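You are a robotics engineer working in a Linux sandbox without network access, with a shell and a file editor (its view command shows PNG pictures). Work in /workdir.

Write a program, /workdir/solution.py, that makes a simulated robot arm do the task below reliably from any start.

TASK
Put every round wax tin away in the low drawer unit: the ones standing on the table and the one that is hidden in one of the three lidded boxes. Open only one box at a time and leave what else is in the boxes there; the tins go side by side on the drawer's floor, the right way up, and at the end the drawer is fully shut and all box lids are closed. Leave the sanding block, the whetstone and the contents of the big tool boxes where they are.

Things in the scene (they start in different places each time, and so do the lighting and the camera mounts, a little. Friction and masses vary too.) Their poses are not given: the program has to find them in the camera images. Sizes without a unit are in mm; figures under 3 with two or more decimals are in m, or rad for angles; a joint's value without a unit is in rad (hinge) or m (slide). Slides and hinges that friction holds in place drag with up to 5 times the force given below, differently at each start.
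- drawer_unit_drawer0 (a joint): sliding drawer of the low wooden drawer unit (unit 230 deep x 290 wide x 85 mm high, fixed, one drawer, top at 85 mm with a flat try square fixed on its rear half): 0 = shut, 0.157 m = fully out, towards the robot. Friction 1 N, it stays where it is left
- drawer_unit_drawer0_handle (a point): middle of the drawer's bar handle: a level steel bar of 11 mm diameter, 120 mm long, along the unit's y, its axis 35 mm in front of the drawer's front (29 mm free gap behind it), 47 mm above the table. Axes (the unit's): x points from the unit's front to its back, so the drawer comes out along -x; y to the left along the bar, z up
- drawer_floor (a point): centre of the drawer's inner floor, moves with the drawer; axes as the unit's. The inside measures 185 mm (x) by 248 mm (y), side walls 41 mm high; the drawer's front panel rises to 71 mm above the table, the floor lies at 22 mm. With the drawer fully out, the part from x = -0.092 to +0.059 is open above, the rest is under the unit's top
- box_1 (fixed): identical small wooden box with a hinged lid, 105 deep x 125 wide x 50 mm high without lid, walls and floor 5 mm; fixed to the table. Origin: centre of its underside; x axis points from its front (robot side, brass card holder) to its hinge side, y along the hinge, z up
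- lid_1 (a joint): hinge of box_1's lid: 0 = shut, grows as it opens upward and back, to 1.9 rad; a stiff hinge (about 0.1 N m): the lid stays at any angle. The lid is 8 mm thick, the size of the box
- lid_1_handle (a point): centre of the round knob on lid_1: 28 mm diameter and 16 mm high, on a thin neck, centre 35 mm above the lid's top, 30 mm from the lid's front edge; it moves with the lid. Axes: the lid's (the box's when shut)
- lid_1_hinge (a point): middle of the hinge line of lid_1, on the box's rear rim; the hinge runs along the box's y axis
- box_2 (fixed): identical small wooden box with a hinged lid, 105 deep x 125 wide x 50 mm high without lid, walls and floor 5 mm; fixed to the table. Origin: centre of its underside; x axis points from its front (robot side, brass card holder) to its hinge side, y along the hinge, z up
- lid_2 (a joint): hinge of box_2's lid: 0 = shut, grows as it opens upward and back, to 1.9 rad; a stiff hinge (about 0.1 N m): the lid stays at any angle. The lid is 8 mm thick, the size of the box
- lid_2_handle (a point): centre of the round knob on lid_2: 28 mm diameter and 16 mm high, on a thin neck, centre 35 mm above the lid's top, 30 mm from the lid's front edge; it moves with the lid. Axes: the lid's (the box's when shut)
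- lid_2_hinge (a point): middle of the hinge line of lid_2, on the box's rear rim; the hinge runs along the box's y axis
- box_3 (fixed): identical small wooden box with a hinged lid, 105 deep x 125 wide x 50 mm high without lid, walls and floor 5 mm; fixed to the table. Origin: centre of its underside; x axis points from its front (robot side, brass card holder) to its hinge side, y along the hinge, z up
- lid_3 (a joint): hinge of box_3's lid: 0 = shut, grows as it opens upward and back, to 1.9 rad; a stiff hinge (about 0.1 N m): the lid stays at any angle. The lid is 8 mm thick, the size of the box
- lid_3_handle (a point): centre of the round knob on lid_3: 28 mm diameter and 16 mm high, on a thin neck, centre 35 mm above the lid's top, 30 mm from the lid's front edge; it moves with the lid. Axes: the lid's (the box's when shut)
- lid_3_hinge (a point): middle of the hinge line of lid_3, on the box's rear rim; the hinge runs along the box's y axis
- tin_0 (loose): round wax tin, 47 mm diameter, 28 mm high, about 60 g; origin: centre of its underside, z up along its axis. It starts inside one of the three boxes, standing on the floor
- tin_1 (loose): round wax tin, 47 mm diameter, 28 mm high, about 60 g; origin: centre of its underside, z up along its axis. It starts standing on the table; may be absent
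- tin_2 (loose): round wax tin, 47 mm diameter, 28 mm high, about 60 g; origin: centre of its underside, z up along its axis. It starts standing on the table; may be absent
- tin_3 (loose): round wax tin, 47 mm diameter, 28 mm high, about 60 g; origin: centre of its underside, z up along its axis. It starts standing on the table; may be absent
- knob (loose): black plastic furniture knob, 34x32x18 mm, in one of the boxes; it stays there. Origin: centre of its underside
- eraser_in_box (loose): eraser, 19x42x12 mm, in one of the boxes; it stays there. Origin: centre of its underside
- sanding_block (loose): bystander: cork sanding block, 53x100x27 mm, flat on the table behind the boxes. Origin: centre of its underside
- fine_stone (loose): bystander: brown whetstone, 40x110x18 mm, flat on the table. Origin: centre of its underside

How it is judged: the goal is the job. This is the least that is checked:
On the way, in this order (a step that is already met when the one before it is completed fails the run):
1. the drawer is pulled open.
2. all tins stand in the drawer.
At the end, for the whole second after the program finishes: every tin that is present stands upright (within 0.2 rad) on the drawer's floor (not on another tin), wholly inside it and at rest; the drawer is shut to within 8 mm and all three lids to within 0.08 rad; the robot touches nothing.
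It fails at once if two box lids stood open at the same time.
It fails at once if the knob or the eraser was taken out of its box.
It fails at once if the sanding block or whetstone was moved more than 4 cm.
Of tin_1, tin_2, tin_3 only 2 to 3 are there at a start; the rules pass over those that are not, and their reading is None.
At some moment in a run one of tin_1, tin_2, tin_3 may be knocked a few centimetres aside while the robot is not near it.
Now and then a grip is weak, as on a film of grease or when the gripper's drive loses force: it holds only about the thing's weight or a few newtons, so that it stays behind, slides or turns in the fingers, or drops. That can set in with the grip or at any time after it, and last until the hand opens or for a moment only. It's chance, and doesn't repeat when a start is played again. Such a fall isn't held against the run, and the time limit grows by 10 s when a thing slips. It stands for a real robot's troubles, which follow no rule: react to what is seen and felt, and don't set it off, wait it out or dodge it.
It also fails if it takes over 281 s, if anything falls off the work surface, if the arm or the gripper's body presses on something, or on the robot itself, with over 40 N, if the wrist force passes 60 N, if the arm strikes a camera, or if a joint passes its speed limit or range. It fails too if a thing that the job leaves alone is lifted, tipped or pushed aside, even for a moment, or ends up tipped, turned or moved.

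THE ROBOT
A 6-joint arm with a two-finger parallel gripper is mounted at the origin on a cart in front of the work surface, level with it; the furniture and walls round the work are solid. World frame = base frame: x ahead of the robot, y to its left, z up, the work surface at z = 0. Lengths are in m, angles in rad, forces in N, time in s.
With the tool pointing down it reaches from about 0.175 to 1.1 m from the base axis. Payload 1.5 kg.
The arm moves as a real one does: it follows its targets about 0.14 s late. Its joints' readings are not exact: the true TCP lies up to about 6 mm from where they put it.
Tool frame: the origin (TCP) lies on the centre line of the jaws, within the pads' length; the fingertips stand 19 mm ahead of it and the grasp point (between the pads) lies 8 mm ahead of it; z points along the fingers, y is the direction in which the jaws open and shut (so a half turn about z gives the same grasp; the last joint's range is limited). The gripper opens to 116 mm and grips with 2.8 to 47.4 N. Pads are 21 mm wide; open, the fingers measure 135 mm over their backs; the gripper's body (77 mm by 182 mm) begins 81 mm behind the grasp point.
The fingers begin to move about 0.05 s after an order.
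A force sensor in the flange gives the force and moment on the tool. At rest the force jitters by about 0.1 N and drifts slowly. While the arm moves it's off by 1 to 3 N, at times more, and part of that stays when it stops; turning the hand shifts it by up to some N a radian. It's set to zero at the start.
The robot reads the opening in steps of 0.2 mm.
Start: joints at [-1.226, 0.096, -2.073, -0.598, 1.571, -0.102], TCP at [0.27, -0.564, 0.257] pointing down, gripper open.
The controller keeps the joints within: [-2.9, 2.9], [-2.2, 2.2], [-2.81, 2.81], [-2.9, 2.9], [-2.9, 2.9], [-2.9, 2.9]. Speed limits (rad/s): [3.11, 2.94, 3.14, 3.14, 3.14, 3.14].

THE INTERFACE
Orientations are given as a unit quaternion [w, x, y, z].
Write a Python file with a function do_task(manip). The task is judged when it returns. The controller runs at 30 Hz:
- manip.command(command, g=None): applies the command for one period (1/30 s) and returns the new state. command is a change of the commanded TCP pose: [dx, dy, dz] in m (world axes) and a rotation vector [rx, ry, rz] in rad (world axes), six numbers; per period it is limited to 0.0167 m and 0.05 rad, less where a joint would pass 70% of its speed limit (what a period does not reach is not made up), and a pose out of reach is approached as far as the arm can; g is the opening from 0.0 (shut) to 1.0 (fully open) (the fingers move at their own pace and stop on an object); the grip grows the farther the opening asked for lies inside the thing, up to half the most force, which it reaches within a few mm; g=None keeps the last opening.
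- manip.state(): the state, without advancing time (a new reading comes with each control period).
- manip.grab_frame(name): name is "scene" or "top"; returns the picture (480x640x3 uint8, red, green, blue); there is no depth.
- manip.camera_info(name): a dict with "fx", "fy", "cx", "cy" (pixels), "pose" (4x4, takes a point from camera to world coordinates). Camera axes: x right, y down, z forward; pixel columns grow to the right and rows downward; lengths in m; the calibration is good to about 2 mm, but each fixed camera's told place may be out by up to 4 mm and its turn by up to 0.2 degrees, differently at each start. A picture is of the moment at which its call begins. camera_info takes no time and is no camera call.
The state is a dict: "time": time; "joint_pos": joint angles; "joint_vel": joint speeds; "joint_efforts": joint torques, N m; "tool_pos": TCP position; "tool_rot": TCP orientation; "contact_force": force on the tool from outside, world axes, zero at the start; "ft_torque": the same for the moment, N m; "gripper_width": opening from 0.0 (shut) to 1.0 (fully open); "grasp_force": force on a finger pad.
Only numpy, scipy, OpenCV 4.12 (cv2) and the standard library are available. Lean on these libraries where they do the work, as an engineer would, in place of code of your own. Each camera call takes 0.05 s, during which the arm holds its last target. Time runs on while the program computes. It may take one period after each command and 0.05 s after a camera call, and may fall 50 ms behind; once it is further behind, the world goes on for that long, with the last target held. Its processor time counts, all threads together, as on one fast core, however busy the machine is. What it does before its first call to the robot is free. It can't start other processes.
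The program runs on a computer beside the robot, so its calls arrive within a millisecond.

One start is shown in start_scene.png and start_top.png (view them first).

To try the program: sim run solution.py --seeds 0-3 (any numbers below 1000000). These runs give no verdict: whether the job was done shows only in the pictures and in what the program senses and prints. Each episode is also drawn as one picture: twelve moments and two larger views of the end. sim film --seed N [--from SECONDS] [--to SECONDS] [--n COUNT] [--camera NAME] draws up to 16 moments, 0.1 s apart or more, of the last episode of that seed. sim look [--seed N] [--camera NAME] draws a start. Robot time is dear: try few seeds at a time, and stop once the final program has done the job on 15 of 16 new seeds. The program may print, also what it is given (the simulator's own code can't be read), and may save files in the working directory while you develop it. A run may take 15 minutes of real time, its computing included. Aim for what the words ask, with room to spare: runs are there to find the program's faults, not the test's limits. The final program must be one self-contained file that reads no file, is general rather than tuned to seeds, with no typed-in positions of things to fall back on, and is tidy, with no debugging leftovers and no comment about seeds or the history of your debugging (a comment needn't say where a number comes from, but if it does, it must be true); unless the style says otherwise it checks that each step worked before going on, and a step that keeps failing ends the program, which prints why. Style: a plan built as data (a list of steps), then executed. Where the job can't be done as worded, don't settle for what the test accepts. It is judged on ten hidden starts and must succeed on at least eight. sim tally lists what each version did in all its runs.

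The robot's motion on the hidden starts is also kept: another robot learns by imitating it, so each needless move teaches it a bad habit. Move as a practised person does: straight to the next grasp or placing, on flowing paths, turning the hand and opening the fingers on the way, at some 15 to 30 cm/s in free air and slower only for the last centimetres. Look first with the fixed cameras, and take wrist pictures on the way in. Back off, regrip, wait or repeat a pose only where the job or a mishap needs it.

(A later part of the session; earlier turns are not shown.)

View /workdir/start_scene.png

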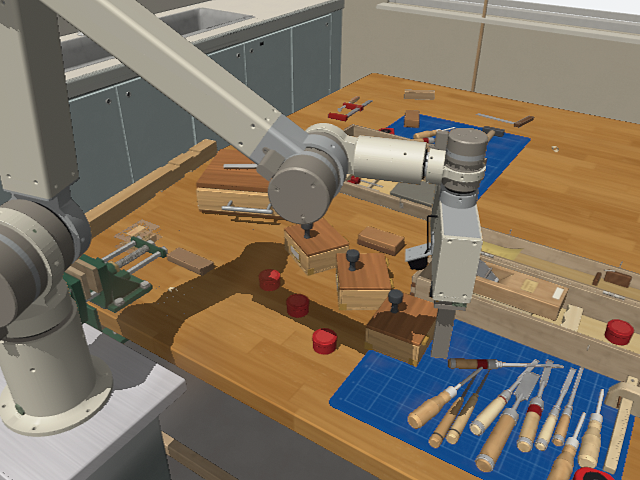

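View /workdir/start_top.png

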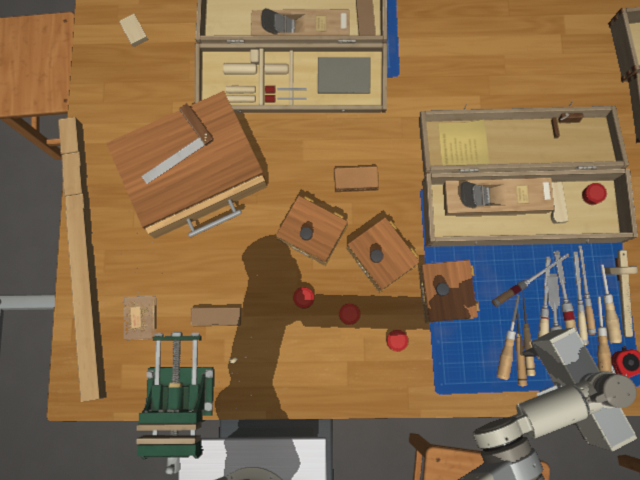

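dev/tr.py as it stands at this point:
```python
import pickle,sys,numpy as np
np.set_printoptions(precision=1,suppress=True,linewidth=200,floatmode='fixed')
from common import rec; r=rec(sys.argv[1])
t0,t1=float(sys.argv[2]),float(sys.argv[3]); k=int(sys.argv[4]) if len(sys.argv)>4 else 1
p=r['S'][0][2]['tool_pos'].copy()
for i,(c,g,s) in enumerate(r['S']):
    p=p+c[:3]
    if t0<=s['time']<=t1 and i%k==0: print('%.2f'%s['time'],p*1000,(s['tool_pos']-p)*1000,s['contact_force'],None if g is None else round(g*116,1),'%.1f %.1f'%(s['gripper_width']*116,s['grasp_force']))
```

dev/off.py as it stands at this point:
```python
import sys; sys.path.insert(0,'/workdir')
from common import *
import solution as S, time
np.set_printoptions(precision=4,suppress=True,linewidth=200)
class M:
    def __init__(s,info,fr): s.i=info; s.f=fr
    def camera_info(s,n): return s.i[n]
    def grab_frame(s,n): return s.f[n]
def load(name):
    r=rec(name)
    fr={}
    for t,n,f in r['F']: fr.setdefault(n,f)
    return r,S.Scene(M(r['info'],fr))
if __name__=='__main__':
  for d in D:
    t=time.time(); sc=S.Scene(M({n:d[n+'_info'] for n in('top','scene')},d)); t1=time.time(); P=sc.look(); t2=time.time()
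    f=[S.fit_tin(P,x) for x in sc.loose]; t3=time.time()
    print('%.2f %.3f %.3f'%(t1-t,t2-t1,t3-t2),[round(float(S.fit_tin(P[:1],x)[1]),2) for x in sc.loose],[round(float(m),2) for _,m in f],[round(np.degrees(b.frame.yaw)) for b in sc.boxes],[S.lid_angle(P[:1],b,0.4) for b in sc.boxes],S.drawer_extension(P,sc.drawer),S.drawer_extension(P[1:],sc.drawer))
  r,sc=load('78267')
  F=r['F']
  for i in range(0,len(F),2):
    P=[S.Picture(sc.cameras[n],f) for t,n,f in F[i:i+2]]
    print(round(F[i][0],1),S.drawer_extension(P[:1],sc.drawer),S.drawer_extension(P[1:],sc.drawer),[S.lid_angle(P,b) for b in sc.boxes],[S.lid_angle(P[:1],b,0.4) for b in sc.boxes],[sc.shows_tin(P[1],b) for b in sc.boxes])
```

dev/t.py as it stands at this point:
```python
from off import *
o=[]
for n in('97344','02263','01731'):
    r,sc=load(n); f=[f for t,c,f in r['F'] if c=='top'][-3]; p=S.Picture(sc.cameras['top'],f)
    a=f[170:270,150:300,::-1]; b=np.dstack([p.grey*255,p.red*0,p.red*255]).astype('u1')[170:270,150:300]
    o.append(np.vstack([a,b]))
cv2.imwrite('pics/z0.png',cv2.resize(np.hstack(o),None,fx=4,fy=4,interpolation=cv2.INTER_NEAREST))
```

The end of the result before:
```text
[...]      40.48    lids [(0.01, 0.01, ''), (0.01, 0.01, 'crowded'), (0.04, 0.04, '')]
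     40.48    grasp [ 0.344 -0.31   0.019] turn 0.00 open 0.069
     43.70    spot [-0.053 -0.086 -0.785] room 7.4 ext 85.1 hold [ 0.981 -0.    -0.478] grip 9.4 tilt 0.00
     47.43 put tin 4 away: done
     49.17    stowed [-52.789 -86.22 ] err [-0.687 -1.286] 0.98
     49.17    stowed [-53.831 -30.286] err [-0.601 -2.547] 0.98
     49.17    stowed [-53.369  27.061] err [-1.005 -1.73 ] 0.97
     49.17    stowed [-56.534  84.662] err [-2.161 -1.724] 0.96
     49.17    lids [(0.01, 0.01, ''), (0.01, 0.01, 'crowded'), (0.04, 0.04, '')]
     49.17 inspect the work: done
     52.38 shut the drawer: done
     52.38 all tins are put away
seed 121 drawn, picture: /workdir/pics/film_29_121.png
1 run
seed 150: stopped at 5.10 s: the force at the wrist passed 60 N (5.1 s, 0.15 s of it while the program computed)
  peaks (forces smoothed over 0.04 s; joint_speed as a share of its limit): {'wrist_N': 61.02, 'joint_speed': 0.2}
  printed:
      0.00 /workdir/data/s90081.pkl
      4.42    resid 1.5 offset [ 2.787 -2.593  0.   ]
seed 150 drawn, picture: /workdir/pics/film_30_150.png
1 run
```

```bash
cd /workdir; python3 dev/tr.py 90081 4.3 5.2; cat > dev/t.py <<'E'
from off import *
r,sc=load('90081'); print(sc.drawer.snags(sc.boxes),sc.drawer.shut)
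r,sc=load('87980'); b=sc.boxes[2]
print(b.frame)
for c,g,s in r['S']:
    if 30.4<s['time']<31.4 or 52<s['time']<53.3:
        p=s['tool_pos']-[0.003,-0.002,0.005]; print('%.2f %.2f'%(s['time'],b.angle_at(p)),(s['contact_force']@b.frame.axes.T).round(1),round(s['grasp_force'],1),g)
E
python3 dev/t.py
```

View /workdir/pics/film_30_150.png

```text
4.32 [566.2 110.0  51.0] [24.2  7.2  1.4] [ 5.6 -5.8  1.2] None 10.6 21.6
4.35 [560.1 108.0  51.0] [26.4  7.9  1.3] [ 5.3 -8.0  1.1] None 10.6 23.3
4.38 [553.9 106.1  51.0] [27.7  8.3  1.3] [ 5.3 -8.5  1.3] None 10.6 23.6
4.42 [547.8 104.1  51.0] [28.3  8.5  1.3] [ 6.2 -9.7  1.6] None 10.6 23.7
4.50 [542.9 102.6  51.0] [18.7  5.5  1.2] [ 4.0 -9.4  4.1] None 10.6 23.7
4.53 [536.8 100.7  51.0] [20.2  5.9  1.1] [ 5.1 -9.5  3.1] None 10.6 23.7
4.57 [530.6  98.7  51.0] [22.2  6.5  1.1] [ 5.0 -9.6  0.9] None 10.6 23.7
4.60 [524.5  96.8  51.0] [24.2  7.1  1.1] [ 4.7 -9.1 -0.3] None 10.6 23.7
4.63 [518.3  94.8  51.0] [25.9  7.6  1.1] [ 5.2 -8.3 -0.7] None 10.6 23.7
4.67 [512.2  92.9  51.0] [27.1  8.0  1.0] [ 5.7 -8.2 -0.4] None 10.6 23.7
4.70 [506.0  90.9  51.0] [27.8  8.2  1.0] [ 4.7 -7.7 -0.4] None 10.6 23.7
4.73 [499.9  89.0  51.0] [28.2  8.3  1.0] [ 4.4 -8.4 -0.3] None 10.6 23.7
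4.77 [493.7  87.1  51.0] [28.3  8.4  0.9] [ 5.0 -8.8 -0.2] None 10.6 23.7
4.80 [487.6  85.1  51.0] [28.3  8.4  0.9] [ 5.4 -8.5 -1.5] None 10.6 23.7
4.83 [481.4  83.2  51.0] [28.2  8.3  0.8] [ 5.4 -8.8 -2.4] None 10.6 23.7
4.87 [475.3  81.2  51.0] [28.1  8.3  0.8] [ 5.3 -8.1 -1.8] None 10.6 23.7
4.90 [469.5  79.4  51.0] [27.6  8.1  0.8] [ 6.0 -8.5 -2.7] None 10.6 23.7
4.93 [464.6  77.9  51.0] [26.3  7.7  0.7] [ 5.8 -9.2 -2.3] None 10.6 23.7
4.97 [460.6  76.6  51.0] [24.2  7.0  0.7] [ 4.4 -9.0 -2.5] None 10.6 23.7
5.00 [457.5  75.6  51.0] [21.5  6.2  0.7] [ 5.1 -9.5 -1.6] None 10.6 23.7
5.03 [455.2  74.9  51.0] [20.1  6.0  1.6] [ 54.1   4.2 -43.7] None 13.3 24.7
5.07 [465.3  77.9  51.8] [7.5 2.5 1.8] [ 50.3   7.5 -45.8] None 18.1 23.9
None Frame(x=np.float64(0.5936783908189383), y=np.float64(0.1220951975888191), yaw=np.float64(0.305955589161667))
Frame(x=np.float64(0.45852182897015886), y=np.float64(-0.43366351948439313), yaw=np.float64(-1.556252915107761))
30.41 0.29 [ 1.1  1.2 -0.7] 0.0 0.4310344827586207
30.44 0.27 [ 0.8  0.9 -0.5] 0.0 0.4310344827586207
30.48 0.25 [ 0.3  1.3 -0. ] 0.0 0.4310344827586207
30.51 0.22 [ 0.2  1.5 -0. ] 0.0 0.4310344827586207
30.54 0.20 [0.  0.8 0.6] 0.0 0.4310344827586207
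30.57 0.18 [0.1 1.1 0.1] 0.0 0.4310344827586207
30.61 0.16 [-0.1  1.  -0.1] 0.0 0.23275862068965517
30.69 0.13 [-0.1  1.2 -0.4] 0.0 0.23275862068965517
30.73 0.12 [ 0.1  1.2 -0.2] 0.0 0.23275862068965517
30.76 0.11 [ 0.1  1.  -0.3] 0.0 0.23275862068965517
30.79 0.11 [0.1 1.1 0.3] 0.0 0.23275862068965517
30.82 0.11 [0.2 1.1 0.3] 0.0 0.23275862068965517
30.86 0.11 [ 0.5  7.5 -2.2] 3.2 0.23275862068965517
30.89 0.11 [ 0.7 11.1 -4.8] 5.1 0.23275862068965517
30.93 0.11 [-0.3 10.8 -3.7] 11.2 0.23275862068965517
30.96 0.11 [-0.9 10.5 -2.5] 15.3 None
30.99 0.11 [-1.2 10.  -1.8] 16.7 None
31.02 0.11 [-2.8  8.8 -0.2] 17.0 None
31.06 0.11 [-7.5  4.8  5.3] 17.1 None
31.09 0.11 [-15.2  -1.6  14.8] 17.3 None
31.12 0.10 [-19.6  -2.8  17.5] 17.1 None
31.16 0.09 [-17.8   1.7  14.5] 16.9 0.4310344827586207
31.19 0.09 [-7.4  5.8  2. ] 3.5 0.4310344827586207
31.23 0.09 [-0.5  0.1 -0.3] 0.0 0.4310344827586207
31.26 0.09 [0.  0.8 0.3] 0.0 0.4310344827586207
31.39 0.09 [-0.3  1.   0.2] 0.0 None
52.01 0.18 [-0.2  0.7  0.4] 0.0 0.4310344827586207
52.04 0.16 [-0.9  0.5  0.1] 0.0 0.23275862068965517
52.12 0.11 [-0.5  0.6  0.1] 0.0 0.23275862068965517
52.16 0.10 [-0.1  0.8 -0.1] 0.0 0.23275862068965517
52.19 0.10 [-0.3  1.1  0.3] 0.0 0.23275862068965517
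52.23 0.09 [0.  1.1 0.4] 0.0 0.23275862068965517
52.26 0.09 [0.2 1.  0.3] 0.0 0.23275862068965517
52.29 0.09 [ 0.   8.2 -2.2] 3.5 0.23275862068965517
52.33 0.09 [ 1.  10.9 -4.9] 4.9 0.23275862068965517
52.36 0.09 [ 0.1 10.5 -2.6] 11.6 0.23275862068965517
52.39 0.09 [-1.   9.7 -0.7] 15.8 None
52.42 0.09 [-1.8  8.9 -0. ] 17.1 None
52.46 0.09 [-3.1  8.1  1.4] 17.4 None
52.49 0.09 [-7.   4.6  6.9] 17.5 None
52.52 0.09 [-14.1  -0.7  13.2] 17.7 None
52.56 0.08 [-18.2  -1.9  15.9] 17.6 None
52.59 0.07 [-16.4   1.7  12.8] 17.4 0.4310344827586207
52.62 0.07 [-7.6  5.7  1.5] 3.4 0.4310344827586207
52.66 0.07 [-0.4 -0.5 -0.3] 0.0 0.4310344827586207
52.69 0.07 [-0.1  0.8  0. ] 0.0 0.4310344827586207
52.73 0.07 [-0.   0.8 -0.1] 0.0 None
52.76 0.07 [-0.2  0.8 -0.2] 0.0 None
52.79 0.07 [0.  0.9 0. ] 0.0 None
52.83 0.07 [-0.4  1.  -0.3] 0.0 None
52.86 0.07 [-0.2  1.2 -1. ] 0.0 None
52.89 0.07 [-0.3  1.3 -1.4] 0.0 None
52.92 0.09 [-0.1  1.3 -1. ] 0.0 None
52.96 0.11 [-0.1  1.8 -1.5] 0.0 None
52.99 0.15 [ 0.1  1.2 -1.5] 0.0 None
53.02 0.20 [-0.7  0.1 -1.2] 0.0 None
53.06 0.25 [-0.6  0.8 -1.8] 0.0 None
53.09 0.31 [-0.3  1.1 -2. ] 0.0 None
53.12 0.36 [-0.2  1.2 -1.3] 0.0 None
53.16 0.40 [ 1.1 -0.2 -1.2] 0.0 0.47413793103448276
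53.19 0.43 [1.1 0.8 0.7] 0.0 0.47413793103448276
53.23 0.45 [ 0.3  0.6 -0.3] 0.0 0.47413793103448276
53.26 0.46 [0.9 1.7 0.8] 0.0 0.47413793103448276
53.29 0.46 [1.6 1.9 0.7] 0.0 0.47413793103448276
```

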